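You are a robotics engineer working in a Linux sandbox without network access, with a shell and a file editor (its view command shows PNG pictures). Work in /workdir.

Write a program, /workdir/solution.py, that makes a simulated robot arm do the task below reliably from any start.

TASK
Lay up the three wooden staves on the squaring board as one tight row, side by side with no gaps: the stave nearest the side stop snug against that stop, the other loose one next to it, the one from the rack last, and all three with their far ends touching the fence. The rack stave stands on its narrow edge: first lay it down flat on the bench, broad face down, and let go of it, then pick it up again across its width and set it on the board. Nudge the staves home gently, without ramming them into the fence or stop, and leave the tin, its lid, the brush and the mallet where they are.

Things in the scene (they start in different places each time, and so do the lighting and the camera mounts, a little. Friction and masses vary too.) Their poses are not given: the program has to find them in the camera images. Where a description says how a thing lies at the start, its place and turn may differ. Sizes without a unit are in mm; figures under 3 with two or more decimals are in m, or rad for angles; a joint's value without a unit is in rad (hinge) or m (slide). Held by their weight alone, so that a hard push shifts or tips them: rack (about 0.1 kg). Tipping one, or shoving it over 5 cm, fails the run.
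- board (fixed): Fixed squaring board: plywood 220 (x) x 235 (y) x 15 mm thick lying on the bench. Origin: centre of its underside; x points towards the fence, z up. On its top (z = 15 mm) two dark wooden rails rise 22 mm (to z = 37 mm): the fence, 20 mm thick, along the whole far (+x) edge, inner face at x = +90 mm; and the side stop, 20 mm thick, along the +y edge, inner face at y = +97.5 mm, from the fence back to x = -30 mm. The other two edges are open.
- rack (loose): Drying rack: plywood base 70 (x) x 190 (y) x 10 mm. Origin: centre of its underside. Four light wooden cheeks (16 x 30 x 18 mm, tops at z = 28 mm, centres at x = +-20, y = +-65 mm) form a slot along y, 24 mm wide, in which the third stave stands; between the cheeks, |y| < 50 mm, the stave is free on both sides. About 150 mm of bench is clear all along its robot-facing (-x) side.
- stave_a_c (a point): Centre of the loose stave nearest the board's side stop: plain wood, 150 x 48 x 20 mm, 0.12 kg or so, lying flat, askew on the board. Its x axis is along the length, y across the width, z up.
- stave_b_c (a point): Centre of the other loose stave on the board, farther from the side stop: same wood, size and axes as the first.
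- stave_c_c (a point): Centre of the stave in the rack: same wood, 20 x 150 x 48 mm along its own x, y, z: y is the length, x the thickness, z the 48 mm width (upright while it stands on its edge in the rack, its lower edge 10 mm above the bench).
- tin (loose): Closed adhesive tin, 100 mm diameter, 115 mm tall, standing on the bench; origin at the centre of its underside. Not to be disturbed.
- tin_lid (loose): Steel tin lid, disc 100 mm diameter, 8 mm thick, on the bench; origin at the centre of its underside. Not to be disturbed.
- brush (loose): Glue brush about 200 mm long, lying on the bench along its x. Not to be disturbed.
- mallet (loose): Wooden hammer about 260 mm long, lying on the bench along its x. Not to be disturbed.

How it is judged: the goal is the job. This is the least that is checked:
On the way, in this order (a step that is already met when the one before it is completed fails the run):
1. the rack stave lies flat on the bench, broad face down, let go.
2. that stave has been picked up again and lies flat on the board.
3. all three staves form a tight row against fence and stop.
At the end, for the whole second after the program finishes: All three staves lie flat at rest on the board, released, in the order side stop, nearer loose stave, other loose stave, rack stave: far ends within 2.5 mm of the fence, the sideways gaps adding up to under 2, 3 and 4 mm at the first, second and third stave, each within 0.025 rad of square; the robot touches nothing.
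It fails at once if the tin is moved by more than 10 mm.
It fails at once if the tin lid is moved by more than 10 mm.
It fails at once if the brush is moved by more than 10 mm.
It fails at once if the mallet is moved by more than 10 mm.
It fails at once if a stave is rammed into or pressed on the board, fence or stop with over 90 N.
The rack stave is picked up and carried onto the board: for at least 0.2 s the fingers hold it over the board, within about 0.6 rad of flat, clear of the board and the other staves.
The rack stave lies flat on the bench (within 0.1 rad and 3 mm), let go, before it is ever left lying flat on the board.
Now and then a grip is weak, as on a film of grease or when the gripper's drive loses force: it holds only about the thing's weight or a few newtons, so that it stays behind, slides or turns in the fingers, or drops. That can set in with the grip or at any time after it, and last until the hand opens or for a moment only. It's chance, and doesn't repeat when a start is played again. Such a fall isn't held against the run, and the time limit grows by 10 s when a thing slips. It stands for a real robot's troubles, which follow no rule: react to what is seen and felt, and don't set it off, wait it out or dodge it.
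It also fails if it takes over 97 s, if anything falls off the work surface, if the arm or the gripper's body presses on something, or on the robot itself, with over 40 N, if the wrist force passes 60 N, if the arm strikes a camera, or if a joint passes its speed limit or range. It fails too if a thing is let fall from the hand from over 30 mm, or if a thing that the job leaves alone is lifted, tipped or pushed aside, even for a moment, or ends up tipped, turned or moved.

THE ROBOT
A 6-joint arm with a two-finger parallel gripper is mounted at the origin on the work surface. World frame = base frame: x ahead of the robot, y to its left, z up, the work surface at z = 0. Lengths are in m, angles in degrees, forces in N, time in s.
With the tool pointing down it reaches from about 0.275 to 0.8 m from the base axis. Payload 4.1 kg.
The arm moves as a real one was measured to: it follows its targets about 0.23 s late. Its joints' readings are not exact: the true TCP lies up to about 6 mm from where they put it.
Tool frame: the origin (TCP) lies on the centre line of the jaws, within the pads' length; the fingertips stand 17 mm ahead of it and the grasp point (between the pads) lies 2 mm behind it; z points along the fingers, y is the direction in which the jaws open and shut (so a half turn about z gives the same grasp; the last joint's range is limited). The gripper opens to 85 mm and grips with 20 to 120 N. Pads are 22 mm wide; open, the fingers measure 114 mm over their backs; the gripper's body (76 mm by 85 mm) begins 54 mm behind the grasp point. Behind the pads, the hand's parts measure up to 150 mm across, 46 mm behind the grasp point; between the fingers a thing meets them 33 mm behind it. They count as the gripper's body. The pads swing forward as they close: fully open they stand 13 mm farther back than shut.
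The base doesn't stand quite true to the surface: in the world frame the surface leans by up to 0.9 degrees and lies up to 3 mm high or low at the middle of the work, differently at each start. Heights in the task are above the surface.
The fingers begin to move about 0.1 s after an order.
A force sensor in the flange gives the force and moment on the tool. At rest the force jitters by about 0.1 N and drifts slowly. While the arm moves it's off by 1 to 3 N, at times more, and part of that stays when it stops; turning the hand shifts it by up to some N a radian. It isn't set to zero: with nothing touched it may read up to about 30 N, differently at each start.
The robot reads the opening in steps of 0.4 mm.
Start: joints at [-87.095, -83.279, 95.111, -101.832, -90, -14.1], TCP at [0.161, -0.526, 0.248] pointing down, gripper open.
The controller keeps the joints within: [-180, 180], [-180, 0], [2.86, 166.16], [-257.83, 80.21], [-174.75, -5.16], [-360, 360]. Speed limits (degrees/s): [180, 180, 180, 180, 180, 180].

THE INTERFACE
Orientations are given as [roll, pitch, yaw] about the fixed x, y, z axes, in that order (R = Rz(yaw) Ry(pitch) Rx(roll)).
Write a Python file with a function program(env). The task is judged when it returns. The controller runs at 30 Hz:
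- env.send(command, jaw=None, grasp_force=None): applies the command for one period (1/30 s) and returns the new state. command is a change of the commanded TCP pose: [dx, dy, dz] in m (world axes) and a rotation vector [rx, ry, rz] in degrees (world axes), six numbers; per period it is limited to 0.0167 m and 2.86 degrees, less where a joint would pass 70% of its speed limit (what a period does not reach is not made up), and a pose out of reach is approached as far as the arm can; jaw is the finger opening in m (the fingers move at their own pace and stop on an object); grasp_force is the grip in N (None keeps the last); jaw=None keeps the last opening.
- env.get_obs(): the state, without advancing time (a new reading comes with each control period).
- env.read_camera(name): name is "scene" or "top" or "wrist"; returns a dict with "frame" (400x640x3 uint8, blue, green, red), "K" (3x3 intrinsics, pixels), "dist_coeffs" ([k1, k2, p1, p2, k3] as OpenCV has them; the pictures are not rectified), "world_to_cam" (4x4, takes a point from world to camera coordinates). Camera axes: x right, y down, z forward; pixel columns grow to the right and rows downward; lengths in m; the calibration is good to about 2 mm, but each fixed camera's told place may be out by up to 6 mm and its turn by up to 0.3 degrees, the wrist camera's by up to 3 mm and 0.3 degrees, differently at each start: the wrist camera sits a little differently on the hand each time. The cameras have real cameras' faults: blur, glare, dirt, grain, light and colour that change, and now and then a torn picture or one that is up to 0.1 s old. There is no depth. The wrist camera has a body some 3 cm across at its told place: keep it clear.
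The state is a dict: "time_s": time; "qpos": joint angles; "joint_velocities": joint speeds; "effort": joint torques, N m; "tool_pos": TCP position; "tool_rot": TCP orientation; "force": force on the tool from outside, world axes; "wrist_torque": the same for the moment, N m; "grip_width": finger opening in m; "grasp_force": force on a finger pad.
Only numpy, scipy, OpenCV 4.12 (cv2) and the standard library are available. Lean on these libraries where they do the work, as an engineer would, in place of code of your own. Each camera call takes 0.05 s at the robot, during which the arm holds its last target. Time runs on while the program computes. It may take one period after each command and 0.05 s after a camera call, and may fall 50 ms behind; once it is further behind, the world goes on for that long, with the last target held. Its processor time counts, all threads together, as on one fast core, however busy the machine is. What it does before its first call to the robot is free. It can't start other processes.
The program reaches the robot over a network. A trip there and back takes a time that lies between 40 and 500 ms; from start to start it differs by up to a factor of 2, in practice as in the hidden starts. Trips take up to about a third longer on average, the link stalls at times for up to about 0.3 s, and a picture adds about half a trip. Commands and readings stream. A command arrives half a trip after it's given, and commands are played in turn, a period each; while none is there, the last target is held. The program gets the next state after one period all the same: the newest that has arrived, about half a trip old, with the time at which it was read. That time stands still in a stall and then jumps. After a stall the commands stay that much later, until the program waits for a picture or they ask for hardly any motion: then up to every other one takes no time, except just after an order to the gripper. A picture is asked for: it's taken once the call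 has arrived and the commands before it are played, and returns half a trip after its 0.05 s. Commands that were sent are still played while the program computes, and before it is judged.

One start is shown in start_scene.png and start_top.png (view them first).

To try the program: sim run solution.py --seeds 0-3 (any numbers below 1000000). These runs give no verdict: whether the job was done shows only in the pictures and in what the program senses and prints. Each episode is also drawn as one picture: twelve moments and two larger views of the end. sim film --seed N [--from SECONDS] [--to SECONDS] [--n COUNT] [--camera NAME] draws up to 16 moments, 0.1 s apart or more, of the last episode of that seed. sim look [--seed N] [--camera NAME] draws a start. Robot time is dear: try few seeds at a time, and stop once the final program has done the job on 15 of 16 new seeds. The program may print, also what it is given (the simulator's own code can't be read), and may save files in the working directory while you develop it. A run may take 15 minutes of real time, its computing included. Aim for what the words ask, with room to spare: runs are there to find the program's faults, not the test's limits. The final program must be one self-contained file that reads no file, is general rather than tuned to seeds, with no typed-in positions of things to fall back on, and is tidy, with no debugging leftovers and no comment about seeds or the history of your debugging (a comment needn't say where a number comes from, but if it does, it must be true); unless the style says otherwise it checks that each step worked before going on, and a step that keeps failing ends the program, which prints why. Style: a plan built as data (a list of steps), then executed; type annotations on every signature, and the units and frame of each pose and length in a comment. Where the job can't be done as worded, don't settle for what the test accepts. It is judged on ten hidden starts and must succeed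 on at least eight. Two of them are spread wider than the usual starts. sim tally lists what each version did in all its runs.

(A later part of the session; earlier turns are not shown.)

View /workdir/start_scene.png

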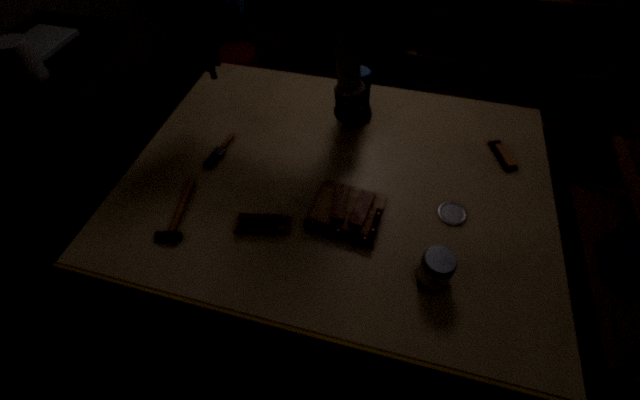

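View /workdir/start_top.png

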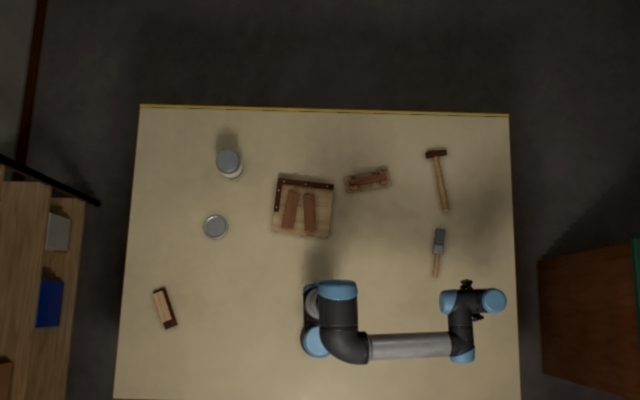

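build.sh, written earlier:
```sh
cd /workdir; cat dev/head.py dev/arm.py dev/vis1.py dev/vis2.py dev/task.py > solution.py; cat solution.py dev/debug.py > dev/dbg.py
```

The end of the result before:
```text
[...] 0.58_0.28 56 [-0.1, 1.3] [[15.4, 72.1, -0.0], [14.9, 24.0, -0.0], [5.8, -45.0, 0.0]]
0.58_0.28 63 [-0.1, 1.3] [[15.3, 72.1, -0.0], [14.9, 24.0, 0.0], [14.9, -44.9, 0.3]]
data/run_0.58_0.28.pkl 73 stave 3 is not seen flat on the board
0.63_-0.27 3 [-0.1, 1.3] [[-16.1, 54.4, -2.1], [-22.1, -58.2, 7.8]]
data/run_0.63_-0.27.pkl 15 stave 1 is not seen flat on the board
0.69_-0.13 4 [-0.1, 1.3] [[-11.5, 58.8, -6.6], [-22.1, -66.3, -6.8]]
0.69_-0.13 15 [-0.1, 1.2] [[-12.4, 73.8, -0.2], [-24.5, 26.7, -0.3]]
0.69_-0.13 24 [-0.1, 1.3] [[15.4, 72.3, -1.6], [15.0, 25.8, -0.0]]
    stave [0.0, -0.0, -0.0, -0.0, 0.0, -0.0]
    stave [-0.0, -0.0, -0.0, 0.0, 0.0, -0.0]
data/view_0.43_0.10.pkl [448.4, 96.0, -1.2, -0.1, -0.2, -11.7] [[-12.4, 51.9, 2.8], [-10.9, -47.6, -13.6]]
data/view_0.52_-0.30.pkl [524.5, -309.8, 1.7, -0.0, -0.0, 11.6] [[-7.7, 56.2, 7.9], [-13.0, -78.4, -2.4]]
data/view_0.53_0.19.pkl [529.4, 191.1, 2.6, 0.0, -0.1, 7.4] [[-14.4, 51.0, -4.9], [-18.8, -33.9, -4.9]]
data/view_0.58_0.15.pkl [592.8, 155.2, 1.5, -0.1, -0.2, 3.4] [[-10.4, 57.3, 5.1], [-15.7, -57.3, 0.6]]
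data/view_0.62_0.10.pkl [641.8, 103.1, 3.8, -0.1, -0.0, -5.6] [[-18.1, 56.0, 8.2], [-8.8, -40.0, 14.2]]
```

```bash
cd /workdir && sh dev/build.sh; python3 -m pyflakes solution.py; wc -l solution.py; cat dev/task.py
```

```bash
cd /workdir && cat dev/vis2.py
```

```text
1140 solution.py

# ---------------------------------------------------------------------------------------------
# The job
# ---------------------------------------------------------------------------------------------
LOOK_HEIGHT = 0.25  # m, TCP above the bench for pictures and long moves: well over the tin
PUSH_CLEAR = 0.010  # m, fingertips above the deck while they push
CARRY_CLEAR = 0.050  # m, underside of a carried stave above the bench: over rails and rack
LEAN = np.radians(45)  # how far the hand leans the stave over; it tips by itself from 23 degrees
LANE_GAP = 0.022  # m, room for a finger between the row and the stave that is set beside it
TIME_LIMIT, PUSH_TIME = 97.0, 14.0  # s: allowed for the job, and needed for one more push
ROOMY, SNUG = 0.022, 0.008  # m by which the jaws open wider than the stave, with and without room
HOME_X = FENCE_X - LENGTH / 2  # m, board frame: centre of a stave that touches the fence
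# A stave is home when the push is felt to stop where the picture said it would. The next picture
# only has to agree roughly, for a shadow along a stave can pass for wood.
SHADOW = 0.009  # m, the largest gap seen that a felt contact overrules
END_GAP = 0.0016  # m, how far a stave may be seen to have drawn back from the fence since it was felt there
# Searches for a fallen stave: share of the way back to where it was picked up, reach (m), TCP height (m).
SEARCHES = ((0.0, 0.09, LOOK_HEIGHT), (0.0, 0.15, 0.30), (1.0, 0.12, 0.30), (0.5, 0.15, 0.30))
SIDE_LEAD, DOWN_LEAD = 0.0013, 0.0008  # m, see Arm.touch: the arm is stiffer downwards


class Job:
    """What is known of the scene (poses in the world frame), and the actions that plan steps name."""

    def __init__(self, env: Any) -> None:
        self.arm = Arm(env)
        self.mount = np.eye(4)  # wrist camera, tool frame
        self.board = self.rack = np.eye(4)
        self.row: list[Pose] = []  # the staves flat on the board, from the stop outwards
        self.stave = Solid(np.eye(4), ON_EDGE)  # the rack stave where it was last seen or left
        self.taken_from = np.zeros(3)  # m, where it was last picked up
        self.grasp = np.eye(4)  # tool, in the frame of the stave that it holds
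        self.bench_z = 0.0  # m, height of the bench in front of the rack
        self.seen_home = np.full(3, HOME_X)  # m, board frame x: each stave as seen when felt at the fence
        self.measured = False  # the row is as last measured: no step has failed since
        self.astray = False  # the rack stave may have fallen, or been left anyhow
        self.setbacks = 0  # steps that have failed
        self.searches = 0  # times it has been looked for in vain
        self.laid = False  # it has been seen lying flat on the bench, let go
        self.placed = False  # it has been set on the board
        self.closed = False  # the row of three, at the fence, has been felt to touch the stop

    # --- looking -----------------------------------------------------------------------------
    def wrist_view(self, tool: Optional[Pose] = None) -> View:
        """A wrist picture, placed in the world or, given the tool's pose in it, in another frame."""
        view = View(self.arm.picture("wrist"), WRIST_FRINGE)
        tool = self.arm.tool if tool is None else tool
        gap = float(self.arm.state["grip_width"]) / 2
        view.camera = tool @ self.mount
        # Limits (m, tool frame) of the parts of the finger on the +y side.
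        pad = ((-0.013, 0.013), np.array([gap - 0.001, gap + 0.016]), (-0.04, tip_ahead(2 * gap) + 0.002))
        knuckle = ((-0.02, 0.022), np.array([gap, 0.085]), (-0.07, -0.025))
        view.fingers = [Solid(tool, box(x, side * y, z)) for x, y, z in (pad, knuckle) for side in (-1, 1)]
        return view

    def look(self, place: Pose, height: float = LOOK_HEIGHT) -> View:
        """A wrist picture from a height (m) over a place (world), the tool's x along the place's x."""
        goal = pose((*place[:2, 3], height), yaw=yaw_of(place)) @ DOWN
        path = [goal]
        if self.arm.target[2, 3] < 0.15:  # rise out of the work before crossing or opening
            rise = 0.05 if np.linalg.norm(goal[:2, 3] - self.arm.target[:2, 3]) < 0.16 else 0.13
            self.arm.move(shifted(self.arm.target, 0.03 * UP), speed=NEAR)
            path.insert(0, shifted(self.arm.target, (rise - 0.03) * UP))
        self.arm.jaw = OPEN
        self.arm.move(*path)
        self.arm.settle()
        return self.wrist_view()

    def look_at_board(self) -> View:
        """A wrist picture of the whole board; from a little aside after a failure, to shift any glare."""
        aside, higher = ((0, 0), (0.06, 0.03), (-0.06, 0.03))[self.setbacks % 3]  # m, board frame y and z
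        return self.look(self.board @ pose((0.035, aside, 0)), LOOK_HEIGHT + higher)

    def check_board(self) -> None:
        """Measure the board and the row again."""
        self.board, self.row = measure_row(self.look_at_board(), self.board, self.row)

    def on_board(self) -> list[Pose]:
        """The row's staves in the board frame."""
        return [relative(self.board, stave) for stave in self.row]

    def end_gaps(self) -> Vec:
        """How far (m) each stave of the row is seen to stand back from its home at the fence."""
        return self.seen_home[:len(self.row)] - [stave[0, 3] for stave in self.on_board()]

    def side_gap(self) -> float:
        """The sum (m) of the sideways gaps seen in the row."""
        return STOP_Y - len(self.row) * WIDTH - apply(self.on_board()[-1], corners(FLAT))[:, 1].min()

    def squared_row(self) -> list[Pose]:
        """The row (world) as it lies when pressed against the stop, each stave as far forward as now."""
        return [self.board @ pose((stave[0, 3], home_y(index), BOARD_TOP + THICK / 2))
                for index, stave in enumerate(self.on_board())]

    def rack_solids(self) -> list[Solid]:
        """The rack's base, then its cheeks."""
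        return [Solid(self.rack, solid) for solid in (RACK_BASE, *CHEEKS)]

    def solids(self) -> list[Solid]:
        """Everything measured that the rack stave may rest on or the fingers may meet."""
        return [Solid(self.board, DECK), *rails(self.board), *flat_solids(self.row), *self.rack_solids()]

    def survey(self) -> None:
        """Find the board and the rack roughly, and calibrate the wrist camera."""
        shots = [self.arm.picture("top") for _ in range(3)]
        top = View({**shots[0], "frame": np.median([shot["frame"] for shot in shots], 0).astype(np.uint8)})
        self.mount = calibrate_mount(self.arm.picture("wrist"), self.arm.tool)
        self.board = spot_board(top)
        self.rack = spot_rack(top, self.board)

    def find_board(self) -> None:
        """Measure the board and its two loose staves, wherever on it they lie."""
        view = self.look_at_board()
        self.board, self.row = measure_board(view, *spot_on_board(view, self.board, 2))

    def look_twice(self, place: Pose, height: float) -> list[View]:
        """Pictures from a height (m) on either side of a stave's place (world), the nearer side first."""
        nearer = np.copysign(0.045, relative(place, self.arm.target)[1, 3])  # m, along the place's y
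        return [self.look(place @ pose((0.015, side, 0)), height) for side in (nearer, -nearer)]

    def find_in_rack(self) -> None:
        """Measure the stave, with the camera turned to the board's side, where nothing is tall."""
        side = np.copysign(1, relative(self.rack, self.board)[1, 3])
        in_rack = pose((0, 0, RACK_FLOOR + WIDTH / 2), yaw=side * np.pi / 2)
        views = self.look_twice(self.rack @ in_rack, 0.21 + 0.02 * (self.setbacks % 3))
        self.stave = measure_stave(views, Solid(self.rack @ in_rack, ON_EDGE), self.rack_solids()[1:])
        self.rack = self.stave.frame @ np.linalg.inv(in_rack)
        self.bench_z = self.rack[2, 3]

    def find_fallen(self) -> None:
        """Measure the stave where the hand lost it or left it; after a miss, wider and back along its way."""
        back, reach, height = SEARCHES[min(self.searches, len(SEARCHES) - 1)]
        spot = (1 - back) * self.stave.frame[:2, 3] + back * self.taken_from[:2]
        near = pose((*spot, self.bench_z), yaw=yaw_of(self.stave.frame))
        views = self.look_twice(near, height)
        self.searches += 1
        known = [*rails(self.board), *flat_solids(self.row)]
        cheeks = self.rack_solids()[1:]
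        (frame, shape), support = measure_fallen(views, near, reach, known, cheeks)
        if abs(yaw_of(frame)) > np.radians(140):
            frame = frame @ pose(yaw=np.pi)
        floor = self.floor_under(frame, shape)
        if floor is not None:  # nothing known props it up, so it should lie level
            level = pose((*frame[:2, 3], floor + shape.half[2]), yaw=yaw_of(frame))
            level, level_support = fit(views, Model([(shape, WOOD)], cheeks, known), level, LEVEL)
            if level_support > 0.75 * support:
                frame = level
                self.laid |= shape is FLAT and floor == self.bench_z
        self.stave, self.astray, self.searches = Solid(frame, shape), False, 0

    def floor_under(self, frame: Pose, shape: Box) -> Optional[float]:
        """Height (m) of the one level surface under the whole of a stave (world), if there is one."""
        rim = 0.002 if shape is FLAT else -0.004  # m: a flat one may lean on a neighbour, a slot is no prop
        spots = apply(frame, grid(shape.half[0] - 0.003, shape.half[1] + rim, 0.002).reshape(-1, 3))
        heights = np.full(len(spots), self.bench_z)
        for at, (centre, half) in self.solids():
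            over = (np.abs(apply(np.linalg.inv(at), spots) - centre) < half)[:, :2].all(1)
            heights[over] = np.maximum(heights[over], apply(at, centre + half * UP)[2])
        return float(heights.max()) if np.ptp(heights) < 0.002 else None

    # --- pushing -----------------------------------------------------------------------------
    def push(self, face: Pose, run_up: float, opening: float) -> None:
        """Push staves home with the edges of both fingers.

        `face` (board frame, on the deck) is where the fingers' midpoint meets the staves once they
        are home, with x the way of the push. The fingers come down `run_up` (m) before that.
        """
        arm = self.arm
        home = self.board @ face @ pose((-PAD_HALF, 0, PUSH_CLEAR + tip_ahead(opening))) @ DOWN
        direction = home[:3, 0]
        start = shifted(home, -(run_up + 0.009) * direction)
        arm.jaw = opening
        arm.move(shifted(start, 0.03 * UP))
        arm.settle(0.002)
        arm.move(start, speed=0.1)
        arm.settle(0.001)
        past = arm.touch(home, direction, 0.005, SIDE_LEAD)
        arm.move(shifted(arm.target, -0.004 * direction), speed=PUSH)
        if past is None:
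            raise StepFailed("the staves met nothing")
        if past < -0.0045:
            raise StepFailed("the staves stopped short")

    def push_to_stop(self) -> None:
        """Square the whole row against the side stop, pushing on the outermost stave."""
        middle = np.clip(self.on_board()[-1][0, 3], -0.010, HOME_X)  # m, board frame x: opposite the stop
        face = pose((middle, STOP_Y - len(self.row) * WIDTH, BOARD_TOP), yaw=np.pi / 2)
        self.push(face, max(self.side_gap(), 0), OPEN)
        self.row = self.squared_row()
        self.closed = len(self.row) == 3 and self.end_gaps().max() < END_GAP
        self.check_board()
        if self.side_gap() > SHADOW:
            raise StepFailed(f"the row stands {1e3 * self.side_gap():.1f} mm off the side stop")

    def push_to_fence(self) -> None:
        """Bring every stave up to the fence, two neighbours at a time, a finger behind each."""
        for first in reversed(range(len(self.row) - 1)):
            two = slice(first, first + 2)
            if self.end_gaps()[two].max() < END_GAP:
                continue
            pair = self.on_board()[two]
            rears = [apply(stave, (-LENGTH / 2, 0, 0))[1] for stave in pair]  # m, board frame y
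            rearmost = min(apply(stave, corners(FLAT))[:, 0].min() for stave in pair)  # m, board frame x
            if len(self.row) == 2:  # the loose ones may reach to the deck's edge: come down behind that
                rearmost = min(rearmost, -DECK.half[0])
            opening = min(rears[0] - rears[1] - PAD_THICK, OPEN)
            self.push(pose((FENCE_X - LENGTH, np.mean(rears), BOARD_TOP)), FENCE_X - LENGTH - rearmost, opening)
            self.row[two] = [self.board @ pose((HOME_X - stave[0, 3], 0, 0)) @ stave for stave in pair]
            self.check_board()
            seen = [stave[0, 3] for stave in self.on_board()[two]]
            if HOME_X - min(seen) > SHADOW:
                raise StepFailed(f"a stave stands {1e3 * (HOME_X - min(seen)):.1f} mm off the fence")
            self.seen_home[two] = seen

    def check_row(self) -> None:
        """Fail if the last picture shows the row open, or a stave drawn back from the fence."""
        end, side = max(HOME_X - stave[0, 3] for stave in self.on_board()), self.side_gap()
        gaps = f"gaps seen: {1e3 * end:.1f} mm at the fence, {1e3 * side:.1f} mm sideways"
        if self.end_gaps().max() > END_GAP or side > SHADOW:
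            raise StepFailed(gaps)
        print(f"The row was felt home against fence and stop; {gaps}.")

    # --- handling the rack stave -------------------------------------------------------------
    def grasp_at(self, along: float, less: float) -> Pose:
        """Tool pose (stave frame) `along` (m) from the middle, `less` (m) short of the deepest grip."""
        half = self.stave.shape.half
        depth = min(0.018, 2 * half[2] - 0.0075) - less  # m, fingertips below its top
        return pose((along, 0, half[2] - depth + tip_ahead(2 * half[1]))) @ DOWN

    def choose_grasp(self) -> Optional[tuple[Pose, float]]:
        """Tool pose (stave frame) and opening (m) that straddle the stave clear of everything else."""
        size = 2 * self.stave.shape.half[1]
        solids = [*self.solids(), Solid(pose(self.bench_z * UP), box((-1, 1), (-1, 1), (-1, -0.003)))]
        for room, less, along in itertools.product((ROOMY, SNUG), (0, 0.003, 0.006), (0, 0.02, -0.02)):
            grasp, reach = self.grasp_at(along, less), (size + room) / 2 + FINGER_THICK
            fingers = apply(self.stave.frame @ grasp, list(itertools.product(
                (-PAD_HALF, 0, PAD_HALF), (-reach, -size / 2, size / 2, reach), (0, tip_ahead(size) + 0.001))))
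            if not any((np.abs(apply(np.linalg.inv(at), fingers) - centre) < half).all(1).any()
                       for at, (centre, half) in solids):
                return grasp, size + room
        return None

    def pick(self) -> None:
        """Grip the stave by its upright sides, and lift it until it clears the rack and the rails."""
        arm, (frame, shape) = self.arm, self.stave
        size, choice = 2 * shape.half[1], self.choose_grasp()
        self.grasp, arm.jaw = choice or (self.grasp_at(0, 0), size + SNUG)
        tool = frame @ self.grasp
        arm.move(tool @ pose((0, 0, -0.035)))
        arm.settle(0.002)
        self.astray, self.taken_from = True, frame[:3, 3]
        if arm.jaw > size + SNUG and tilt_of(frame) < 0.03:
            arm.move(tool, speed=0.1)
        else:  # it leans, or something lies close beside it: feel down, and take what grip there is
            arm.touch(tool @ pose((0, 0, -OVERTRAVEL)), tool[:3, 2], 0.014, DOWN_LEAD)
            tool = arm.target @ pose((0, 0, -0.0015))
            arm.move(tool, speed=PUSH)
            self.grasp = relative(frame, tool)
        arm.settle(0.0007)
        arm.grip(size)
        underside = apply(frame, corners(shape))[:, 2].min()
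        arm.move(shifted(tool, max(self.bench_z + CARRY_CLEAR - underside, 0.025) * UP), speed=0.1)

    def check_hold(self) -> float:
        """See how the stave sits in the hand; return how far (m) to creep when setting it down."""
        held = np.linalg.inv(self.grasp)  # stave, tool frame
        seen, support = fit([self.wrist_view(np.eye(4))], Model([(self.stave.shape, WOOD)]), held, IN_HAND,
                            (36, 20, 10, 5, 3))
        self.arm.check_grip()
        if support < SEEN:
            return 0.016
        if np.abs(apply(seen, corners(self.stave.shape)) - apply(held, corners(self.stave.shape))).max() > 0.007:
            self.grasp = np.linalg.inv(seen)
            return 0.009
        return 0.007

    def set_down(self, place: Pose, *via: Pose) -> float:
        """Carry the stave through poses to a place (world) and lower it until it touches.

        Returns how much lower (m) than the place it came to rest.
        """
        self.arm.move(*(stave @ self.grasp for stave in (*via, shifted(place, 0.025 * UP))), speed=0.25)
        margin = self.check_hold()
        lower = self.arm.touch(place @ self.grasp, -UP, margin, DOWN_LEAD)
        if lower is None or lower > 0.003:  # it may have slid up the pads: give the fingertips room
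            lower = 0.0 if lower is None else 0.003
            self.arm.move(shifted(place, -lower * UP) @ self.grasp, speed=PUSH)
        return lower

    def choose_lay_line(self) -> Vec:
        """Middle (m, world) of the line along the rack for the stave's edge, clear of the board."""
        def clearance(spot: tuple[float, float]) -> float:
            swept = grid(0.032, LENGTH / 2, 0.004).reshape(-1, 3) + (spot[0] + 0.017, spot[1], 0)
            outside = np.abs(apply(relative(self.board, self.rack), swept)[:, :2]) - DECK.half[:2]
            return min(float(outside.max(1).min()), 0.015)

        # Rack frame (m): as near as leaves the hand room to draw away, and with it between the cheeks.
        spots = itertools.product((-0.130, -0.123), (0, 0.013, -0.013, 0.026, -0.026))
        return apply(self.rack, (*max(spots, key=clearance), 0))

    def lay_flat(self) -> None:
        """Lay the held stave on its broad face on the clear bench in front of the rack."""
        arm, shape = self.arm, self.stave.shape
        lifted = arm.target @ np.linalg.inv(self.grasp)
        side = np.copysign(1, relative(self.rack, lifted)[1, 0])
        heading = yaw_of(self.rack) + side * np.pi / 2
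        edge = pose((*self.choose_lay_line()[:2], self.bench_z), yaw=heading)
        flat = edge @ pose((0, -side * WIDTH / 2, THICK / 2))
        clear = pose((*(flat[:2, 3] + lifted[:2, 3]) / 2, lifted[2, 3]), yaw=heading)
        if shape is FLAT:
            lower = self.set_down(flat, clear)
            self.release()
        else:
            # Its edge goes on the bench with the hand leaning towards the rack. The jaws then open
            # slowly and draw away, so that it sinks along the lower finger on to its broad face.
            lower = self.set_down(edge @ pose(roll=side * LEAN) @ pose((0, side * THICK / 2, WIDTH / 2)), clear)
            arm.held = None
            arm.set_jaw(0.040, speed=0.04)  # m: the lower fingertip ends just above the bench
            arm.move(shifted(arm.target, 0.038 * self.rack[:3, 0]), speed=0.04)
        self.bench_z -= np.clip(lower, -0.003, 0.003)
        self.stave = Solid(shifted(flat, (self.bench_z - edge[2, 3]) * UP), FLAT)

    def release(self) -> None:
        """Let go of a flat stave, opening no wider than the lane allows."""
        self.arm.held = None
        self.arm.set_jaw(WIDTH + SNUG, speed=0.05)

    def check_laid(self) -> None:
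        """Measure the stave that was let go, and fail unless it lies flat on the bench."""
        frame, _ = measure_stave(self.look_twice(self.stave.frame, 0.18), self.stave)
        above = frame[2, 3] - THICK / 2 - self.bench_z  # m, its underside as seen, over the bench as felt
        if not -0.012 < above < 0.007:
            raise StepFailed("the stave does not lie flat on the bench")
        self.stave = Solid(shifted(frame, max(-above, 0) * UP), FLAT)  # the higher is safer for the fingertips
        self.bench_z, self.astray, self.laid = self.bench_z + max(above, 0), False, True

    def set_on_board(self) -> None:
        """Set the held stave beside the row, coming in over the board's open edges."""
        lifted = self.arm.target @ np.linalg.inv(self.grasp)
        lane_y = home_y(2) - LANE_GAP  # m, board frame; it stops 11 mm short of the fence
        place = self.board @ pose((HOME_X - 0.011, lane_y, BOARD_TOP + THICK / 2))
        height = self.board[2, 3] + CARRY_CLEAR + THICK / 2
        via = [pose((*place[:2, 3], height), yaw=yaw_of(place))]
        if relative(self.board, lifted)[1, 3] > 0.1:  # go round behind the row, not over it
            for y, yaw in ((lane_y, yaw_of(place)), (0.1, (yaw_of(place) + yaw_of(lifted)) / 2)):
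                spot = apply(self.board, (-0.14, y, 0))[:2]
                via.insert(0, pose((*spot * max(1.0, 0.30 / np.linalg.norm(spot)), height), yaw=yaw))
        self.set_down(place, *via)
        self.release()
        self.stave, self.placed = Solid(place, FLAT), True

    def check_on_board(self) -> None:
        """Measure the row with the rack stave as its third, and fail unless that lies flat on the deck."""
        local = relative(self.board, self.stave.frame)
        guess = self.board @ pose((*local[:2, 3], BOARD_TOP + THICK / 2), yaw=np.arctan(local[1, 0] / local[0, 0]))
        self.board, self.row = measure_row(self.look_at_board(), self.board, [*self.squared_row(), guess])
        self.astray, self.measured = False, True

    def lies_square(self) -> bool:
        """Whether the outermost stave is near and square enough to be pushed from its end."""
        return abs(yaw_of(self.on_board()[-1])) < 0.07 and self.side_gap() < LANE_GAP + 0.015

    def lies_in_lane(self) -> bool:
        """Whether the rack stave lies flat beside the row, set there or else too close to be gripped."""
        local = relative(self.board, self.stave.frame)
        return (self.laid and self.stave.shape is FLAT and tilt_of(local) < 0.06 and abs(local[0, 0]) > 0.9
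                and abs(local[2, 3] - BOARD_TOP - THICK / 2) < 0.006 and abs(local[0, 3]) < 0.06
                and -0.1 < local[1, 3] < 0 and (self.placed or self.choose_grasp() is None))

    def recover(self) -> None:
        """After a failed step: set down whatever is still held, let go, and note where that was."""
        arm, self.measured = self.arm, False
        self.setbacks += 1
        if self.astray and arm.jaw == 0.0:
            self.stave = Solid(arm.tool @ np.linalg.inv(self.grasp), self.stave.shape)
        arm.hold(0.3)
        if arm.held is not None:
            underside = apply(self.stave.frame, corners(self.stave.shape))[:, 2].min()
            drop = max(underside - self.bench_z, 0.0)
            arm.held = None
            with contextlib.suppress(StepFailed):
                arm.touch(shifted(arm.target, -drop * UP), -UP, drop, DOWN_LEAD)
        if arm.jaw == 0.0:
            arm.set_jaw(min(max(float(arm.state["grip_width"]), THICK) + 0.010, OPEN))


# ---------------------------------------------------------------------------------------------
# The plan
# ---------------------------------------------------------------------------------------------
ATTEMPTS = 4  # failures of one step that end the program


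@dataclass(frozen=True)
class Step:
    """An action that fails if its check does, where to resume then, and when to skip it."""
    name: str
    action: Callable[[Job], None]
    resume_at: Optional[str] = None  # by default the step itself
    skip_if: Sequence[Callable[[Job], bool]] = ()  # any one of these


def located(job: Job) -> bool:
    return not job.astray


def laid_flat(job: Job) -> bool:
    return job.laid and job.stave.shape is FLAT


def empty_handed(job: Job) -> bool:
    return job.arm.held is None


def row_measured(job: Job) -> bool:
    return job.measured


def out_of_time(job: Job) -> bool:
    """Whether the row has been closed once and too little time is left to nudge it again."""
    return job.closed and job.arm.state["time_s"] > TIME_LIMIT - PUSH_TIME


FIND_BOARD, FIND_FALLEN = "measure the board and its staves", "look for the stave again"
CLOSE_UP = "measure the row again"
PLAN = [
    Step("survey the bench", Job.survey),
    Step(FIND_BOARD, Job.find_board),
    Step("push the loose staves to the side stop", Job.push_to_stop, FIND_BOARD),
    Step("push the loose staves to the fence", Job.push_to_fence, FIND_BOARD),
    Step("measure the stave in the rack", Job.find_in_rack),
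    Step(FIND_FALLEN, Job.find_fallen, skip_if=[located]),
    Step("lift the stave out", Job.pick, FIND_FALLEN, [laid_flat]),
    Step("lay it flat on the bench and let go", Job.lay_flat, FIND_FALLEN, [empty_handed]),
    Step("see that it lies flat", Job.check_laid, FIND_FALLEN, [located]),
    Step("pick it up across its width", Job.pick, FIND_FALLEN, [Job.lies_in_lane]),
    Step("set it on the board", Job.set_on_board, FIND_FALLEN, [empty_handed]),
    Step("see that it lies on the board", Job.check_on_board, FIND_FALLEN),
    Step(CLOSE_UP, Job.check_board, skip_if=[row_measured, out_of_time]),
    Step("square the stave up", Job.push_to_stop, CLOSE_UP, [Job.lies_square, out_of_time]),
    Step("nudge the staves to the fence", Job.push_to_fence, CLOSE_UP, [out_of_time]),
    Step("nudge the row to the side stop", Job.push_to_stop, CLOSE_UP, [out_of_time]),
    Step("see that the row is tight", Job.check_row, CLOSE_UP),
]


def program(env: Any) -> None:
    """Execute the plan."""
    job, names, failures, index = Job(env), [step.name for step in PLAN], Counter[str](), 0
    while index < len(PLAN):
        step = PLAN[index]
        try:
            if not any(condition(job) for condition in step.skip_if):
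                step.action(job)
            index += 1
        except StepFailed as reason:
            failures[step.name] += 1
            print(f"{job.arm.state['time_s']:.1f} s: could not {step.name}: {reason}.")
            job.recover()
            if failures[step.name] == ATTEMPTS:
                print(f"Giving up after {ATTEMPTS} attempts.")
                return
            index = names.index(step.resume_at or step.name)
```

```text

# ---------------------------------------------------------------------------------------------
# Vision: fitting box models to the edges in wrist pictures
# ---------------------------------------------------------------------------------------------
# Slack of a fit: how far the pose may be from the guess, m along and rad about the guess's own axes.
RESTING = (0.02, 0.02, 0.006, 0.006, 0.006, 0.2)  # stands on the bench
SLIDING = (0.01, 0.01, 0.0005, 0.002, 0.002, 0.1)  # lies on a surface that has been measured
IN_ROW = (0.01, 0.0003, 0.0005, 0.002, 0.002, 0.002)  # has been squared, and has a neighbour outside it
IN_HAND = (0.01, 0.002, 0.006, 0.01, 0.15, 0.015)  # may have slid or turned between the pads
LEVEL = (0.01, 0.01, 0.002, 0.004, 0.004, 0.1)  # lies on a surface of about known height
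TUMBLED = (0.02, 0.02, 0.02, 0.3, 0.3, 0.3)  # has fallen
ADJOINING = np.array([0.003, 0.004, 0.0])  # m along a box's axes: a narrower gap beside it shows no edge
SEEN, CLEARLY_SEEN = 0.4, 0.6  # share of a long, and of a short, outline that must lie on edges for a fit to count


@dataclass
class Model:
    """What to fit: boxes with the cue that is higher inside each, and what may hide or adjoin them."""
    parts: Sequence[tuple[Box, Vec]]
    hidden_by: Sequence[Solid] = ()
    alike: Sequence[Solid] = ()  # of much the same colour: no edge shows against these
    outline: Optional[Vec] = None  # as from `silhouette`, for a model that is not made of boxes


def silhouette(parts: Sequence[tuple[Box, Vec]], eye: Vec) -> Vec:
    """Samples of the edges that bound the boxes as seen from the eye (m, model frame).

    The result is 4 x N x 3: points (m), directions along the edge, directions outwards, and cues.
    """
    rows, axes = [], np.eye(3)
    for ((centre, half), cue), k, si, sj in itertools.product(parts, range(3), (-1, 1), (-1, 1)):
        i, j = (k + 1) % 3, (k + 2) % 3
        if (si * (eye - centre)[i] > half[i]) != (sj * (eye - centre)[j] > half[j]):
            outward, reach = si * axes[i] + sj * axes[j], half[k] - 0.004
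            spots = np.linspace(-reach, reach, max(round(reach / 0.002), 6))[:, None]
            rows.append(np.broadcast_arrays(centre + outward * half + spots * axes[k], axes[k], outward, cue))
    return np.concatenate(rows, axis=1)


def blocked(eye: Vec, points: Vec, solids: Sequence[Solid], beyond: float) -> Vec:
    """Which rays from the eye meet a solid before they get `beyond` (m) past their point (world)."""
    hit = np.zeros(len(points), bool)
    for frame, (centre, half) in solids:
        origin = (eye - frame[:3, 3]) @ frame[:3, :3] - centre
        rays = (points - eye) @ frame[:3, :3] + 1e-9
        low, high = (-half - origin) / rays, (half - origin) / rays
        enter, leave = np.minimum(low, high).max(1), np.maximum(low, high).min(1)
        hit |= (enter < leave) & (enter < 1 + beyond / np.linalg.norm(rays, axis=1))
    return hit


def find_edges(view: View, model: Model, frame: Pose, reach: int) -> tuple[Vec, Vec, Vec, Vec]:
    """Look for the model's outline within `reach` pixels of where the pose (world) puts it.

    Returns the model points (m), their normals and edge places in the picture (pixels), and the
    strength of each edge (0 to 1).
    """
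    eye, outline = view.camera[:3, 3], model.outline
    if outline is None:
        outline = silhouette(model.parts, apply(np.linalg.inv(frame), eye))
    points, along, outward, cues = outline
    pixels = view.project(apply(frame, points))
    tangent = view.project(apply(frame, points + 0.001 * along)) - pixels
    outside = apply(frame, points + 0.0015 * outward)
    span = np.linalg.norm(tangent, axis=1)
    tangent /= span[:, None] + 1e-9
    normal = tangent[:, ::-1] * [1, -1]
    normal *= np.sign(((view.project(outside) - pixels) * normal).sum(1))[:, None]
    height, width = view.colour.shape[:2]
    keep = (span > 0.6) & (pixels > 6).all(1) & (pixels < [width - 7, height - 7]).all(1)
    own = [Solid(frame, part) for part, _ in model.parts]
    padded = [Solid(at, Box(centre, half + ADJOINING)) for at, (centre, half) in model.alike]
    keep &= ~blocked(eye, outside, [*model.hidden_by, *view.fingers, *own], 0.0)
    keep &= ~blocked(eye, outside, padded, 1.0)
    if not keep.any():
        return np.zeros((0, 3)), np.zeros((0, 2)), np.zeros((0, 2)), np.zeros(0)
    pixels, tangent, normal = pixels[keep], tangent[keep], normal[keep]

    steps = np.arange(-reach - 4, reach + 4.1, 0.5)  # pixels along the normal
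    lane = pixels[:, None] + steps[:, None] * normal[:, None]
    profile = np.mean([sample(view.colour, lane + side * tangent[:, None]) for side in (-4, -2, 0, 2, 4)], 0)
    cue = np.einsum("nkc,nc->nk", profile, cues[keep])
    drop = np.maximum((cue[:, 2:-14] + cue[:, 5:-11] - cue[:, 11:-5] - cue[:, 14:-2]) / 2, 0)
    rows, peak = np.arange(len(drop)), drop.argmax(1)
    inner = np.clip(peak, 1, drop.shape[1] - 2)
    before, top, after = (drop[rows, inner + k] for k in (-1, 0, 1))
    nudge = np.clip(0.5 * (after - before) / np.maximum(2 * top - before - after, 1e-9), -1, 1)
    offset = steps[8:-8][inner] + 0.5 * nudge
    strength = np.clip(top / 0.10, 0, 1) * (peak == inner)
    return points[keep], normal, pixels + offset[:, None] * normal, strength


def fit(views: Sequence[View], model: Model, guess: Pose, slack: Sequence[float],
        reaches: Sequence[int] = (12, 7, 4, 3)) -> tuple[Pose, float]:
    """Pose (world) that lays the model's outline on the pictures' edges, and the share that agrees.

    The edges are sought within each of the `reaches` (pixels) in turn.
    """
    def moved(scaled: Vec) -> Pose:
        return guess @ twist(scaled * slack)

    def misses(scaled: Vec) -> Vec:
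        frame = moved(scaled)
        return np.concatenate([((view.project(apply(frame, points)) - places) * normals).sum(1)
                               for view, (points, normals, places, _) in zip(views, edges)])

    def residuals(scaled: Vec) -> Vec:
        return np.r_[weight * misses(scaled), scaled]

    solution, support = np.zeros(6), 0.0
    for reach in reaches:
        edges = [find_edges(view, model, moved(solution), reach) for view in views]
        strength = np.concatenate([found[3] for found in edges])
        if strength.sum() < 2:
            return guess, 0.0
        for _ in range(3):
            weight = 0.4 * np.sqrt(strength / (1 + (misses(solution) / (0.3 * reach)) ** 2))
            solution = least_squares(residuals, solution, method="lm", max_nfev=9).x
        support = float(np.mean((np.abs(misses(solution)) < 1.5) & (strength > 0.3)))
    return moved(solution), support


def calibrate_mount(shot: dict[str, Any], tool: Pose) -> Pose:
    """The wrist camera's pose in the tool frame: the told one, moved to agree with the open pads."""
    tip, cue, rows = tip_ahead(OPEN), 0.3 * DARK, []
    for side in (-1, 1):  # each pad's end, its far side and its rounded near corner (m, tool frame)
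        y = side * (OPEN / 2 + 0.0005)
        rows += [((x, y, tip), (1, 0, 0), (0, -side, 1), cue) for x in np.linspace(-0.006, 0.006, 10)]
        rows += [((-PAD_HALF, y, tip - back), (0, 0, 1), (-1, -side, 0), cue)
                 for back in np.linspace(0.006, 0.020, 10)]
        rows += [((PAD_HALF - 0.0014, y + side * out, tip - 0.0026), (0, 1, 0), (1, 0, 1), cue)
                 for out in np.linspace(0.001, 0.005, 6)]
    pads = Model([], outline=np.array(rows, float).transpose(1, 0, 2))
    view = View(shot, WRIST_FRINGE)
    seen, support = fit([view], pads, tool, [0.004] * 3 + [1e-5] * 3, (18, 12, 7, 4, 2))
    if support < SEEN or np.linalg.norm(seen[:3, 3] - tool[:3, 3]) > 0.006:
        print("The pads are not seen clearly; taking the wrist camera's pose as told.")
        seen = tool
    return relative(seen, view.camera)


def flat_solids(staves: Sequence[Pose]) -> list[Solid]:
    """The solids of staves that lie flat at these poses (world)."""
    return [Solid(stave, FLAT) for stave in staves]


def rails(board: Pose) -> list[Solid]:
    """The fence and the side stop of a board at this pose (world)."""
    return [Solid(board, FENCE), Solid(board, STOP)]


def spot_on_board(view: View, rough: Pose, count: int) -> tuple[Pose, list[Pose]]:
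    """Poses (world), to a few mm, of the board and of the staves on it, from the stop outwards."""
    def free(points: Vec) -> Vec:
        return np.all([np.abs(apply(np.linalg.inv(stave), points)[..., 1]) > 0.046 for stave in staves], 0)

    rise = 0.034 * UP  # m: the search is made at about the height of the tops
    board = shifted(search(view, view.colour @ (PURPLE + 0.05 * DARK), contrast([FENCE, STOP], 0.008, 0.15, 0.002),
                           shifted(rough, rise), (0.05, 0.05), turns(12, 1.5)), -rise)
    image, staves = view.wood(rails(board), apply(board @ pose(BOARD_TOP * UP), grid(0.09, 0.1, 0.005))), []
    for _ in range(count):
        found = search(view, image, contrast([FLAT], 0.008, 0.095, 0.002),
                       board @ pose((-0.025, -0.018, BOARD_TOP + THICK)), (0.042, 0.092), turns(36, 3),
                       free if staves else None)
        staves.append(shifted(found, -THICK / 2 * UP))
    return board, [staves[k] for k in np.argsort([-relative(board, stave)[1, 3] for stave in staves])]


def measure_board(view: View, guess: Pose, staves: Sequence[Pose]) -> tuple[Pose, list[Pose]]:
    """Exact poses (world) of the board and of the staves that lie flat on it, from guesses."""
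    model = Model([(FENCE, PURPLE), (STOP, PURPLE), (DECK, TAN)], alike=flat_solids(staves))
    board, support = fit([view], model, pose(guess[:3, 3], yaw=yaw_of(guess)), RESTING)
    if support < SEEN:
        raise StepFailed("the board is not seen")
    staves = [board @ relative(guess, stave) for stave in staves]
    for index, stave in enumerate(staves):
        others = flat_solids([other for other in staves if other is not stave])
        model = Model([(FLAT, WOOD)], alike=[*others, *rails(board)])
        local = relative(board, stave)
        squared = index < len(staves) - 1 and abs(local[1, 3] - home_y(index)) < 0.002 and abs(local[1, 0]) < 0.015
        seen, support = fit([view], model, stave, IN_ROW if squared else SLIDING, (16, 8, 4, 3))
        if support >= (CLEARLY_SEEN if squared else SEEN):
            staves[index] = seen
        elif not squared:  # a squared one shows little but its rear end, and is hemmed in
            raise StepFailed(f"stave {index + 1} is not seen flat on the board")
    return board, staves


def measure_row(view: View, guess: Pose, staves: Sequence[Pose]) -> tuple[Pose, list[Pose]]:
    """As `measure_board`, but with a search of the whole deck if the staves are not where guessed."""
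    try:
        return measure_board(view, guess, staves)
    except StepFailed:
        return measure_board(view, *spot_on_board(view, guess, len(staves)))


def measure_stave(views: Sequence[View], expected: Solid, holders: Sequence[Solid] = ()) -> Solid:
    """A stave that rests within 4 cm and 20 degrees of where it is expected, among its holders (world)."""
    frame, shape = expected
    rise = (shape.half[2] - 0.005) * UP  # m: the search is made just below its top
    found = shifted(search(views[0], views[0].wood(), contrast([shape], 0.01, 0.095, 0.0015),
                           shifted(frame, rise), (0.04, 0.04), turns(20, 2)), -rise)
    model = Model([(shape, WOOD)], [Solid(found @ relative(frame, at), solid) for at, solid in holders])
    found, support = fit(views, model, found, RESTING, (16, 10, 6, 4, 3))
    if support < SEEN or abs(found[2, 3] - frame[2, 3]) > 0.02:
        raise StepFailed("the stave is not seen where it should be")
    return Solid(found, shape)


def upright(frame: Pose) -> Solid:
    """A stave in any attitude (a FLAT box's world pose), described with its z axis nearest to up."""
    quarter = np.argmin([tilt_of(frame @ pose(roll=k * np.pi / 2)) for k in range(4)])
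    return Solid(frame @ pose(roll=quarter * np.pi / 2), ON_EDGE if quarter % 2 else FLAT)


def measure_fallen(views: Sequence[View], near: Pose, reach: float, known: Sequence[Solid],
                   cheeks: Sequence[Solid]) -> tuple[Solid, float]:
    """A stave lying anyhow within reach (m) of a place (world), and the share of its outline seen."""
    view, either_side = views[0], box((-0.075, 0.075), (-0.018, 0.018), (0, 0))  # m, between flat and on edge
    found = search(view, view.wood(known), contrast([either_side], 0.02, 0.11, 0.003),
                   shifted(near, 0.025 * UP), (reach, reach), turns(90, 5))
    model, sight = Model([(FLAT, WOOD)], cheeks, known), found[:3, 3] - view.camera[:3, 3]
    attitudes = ((-0.015, 0), (0.008, 0), (0, 0.7), (0, -0.7), (0.004, np.pi / 2))  # m higher, rad of roll
    fits = [fit(views, model, shifted(found, rise * sight / sight[2]) @ pose(roll=roll), TUMBLED, (20, 12, 7, 4, 3))
            for rise, roll in attitudes]
    frame, support = fits[np.argmax([share for _, share in fits])]
    if support < SEEN:
        raise StepFailed("the stave is not to be seen")
    return upright(frame), support
```

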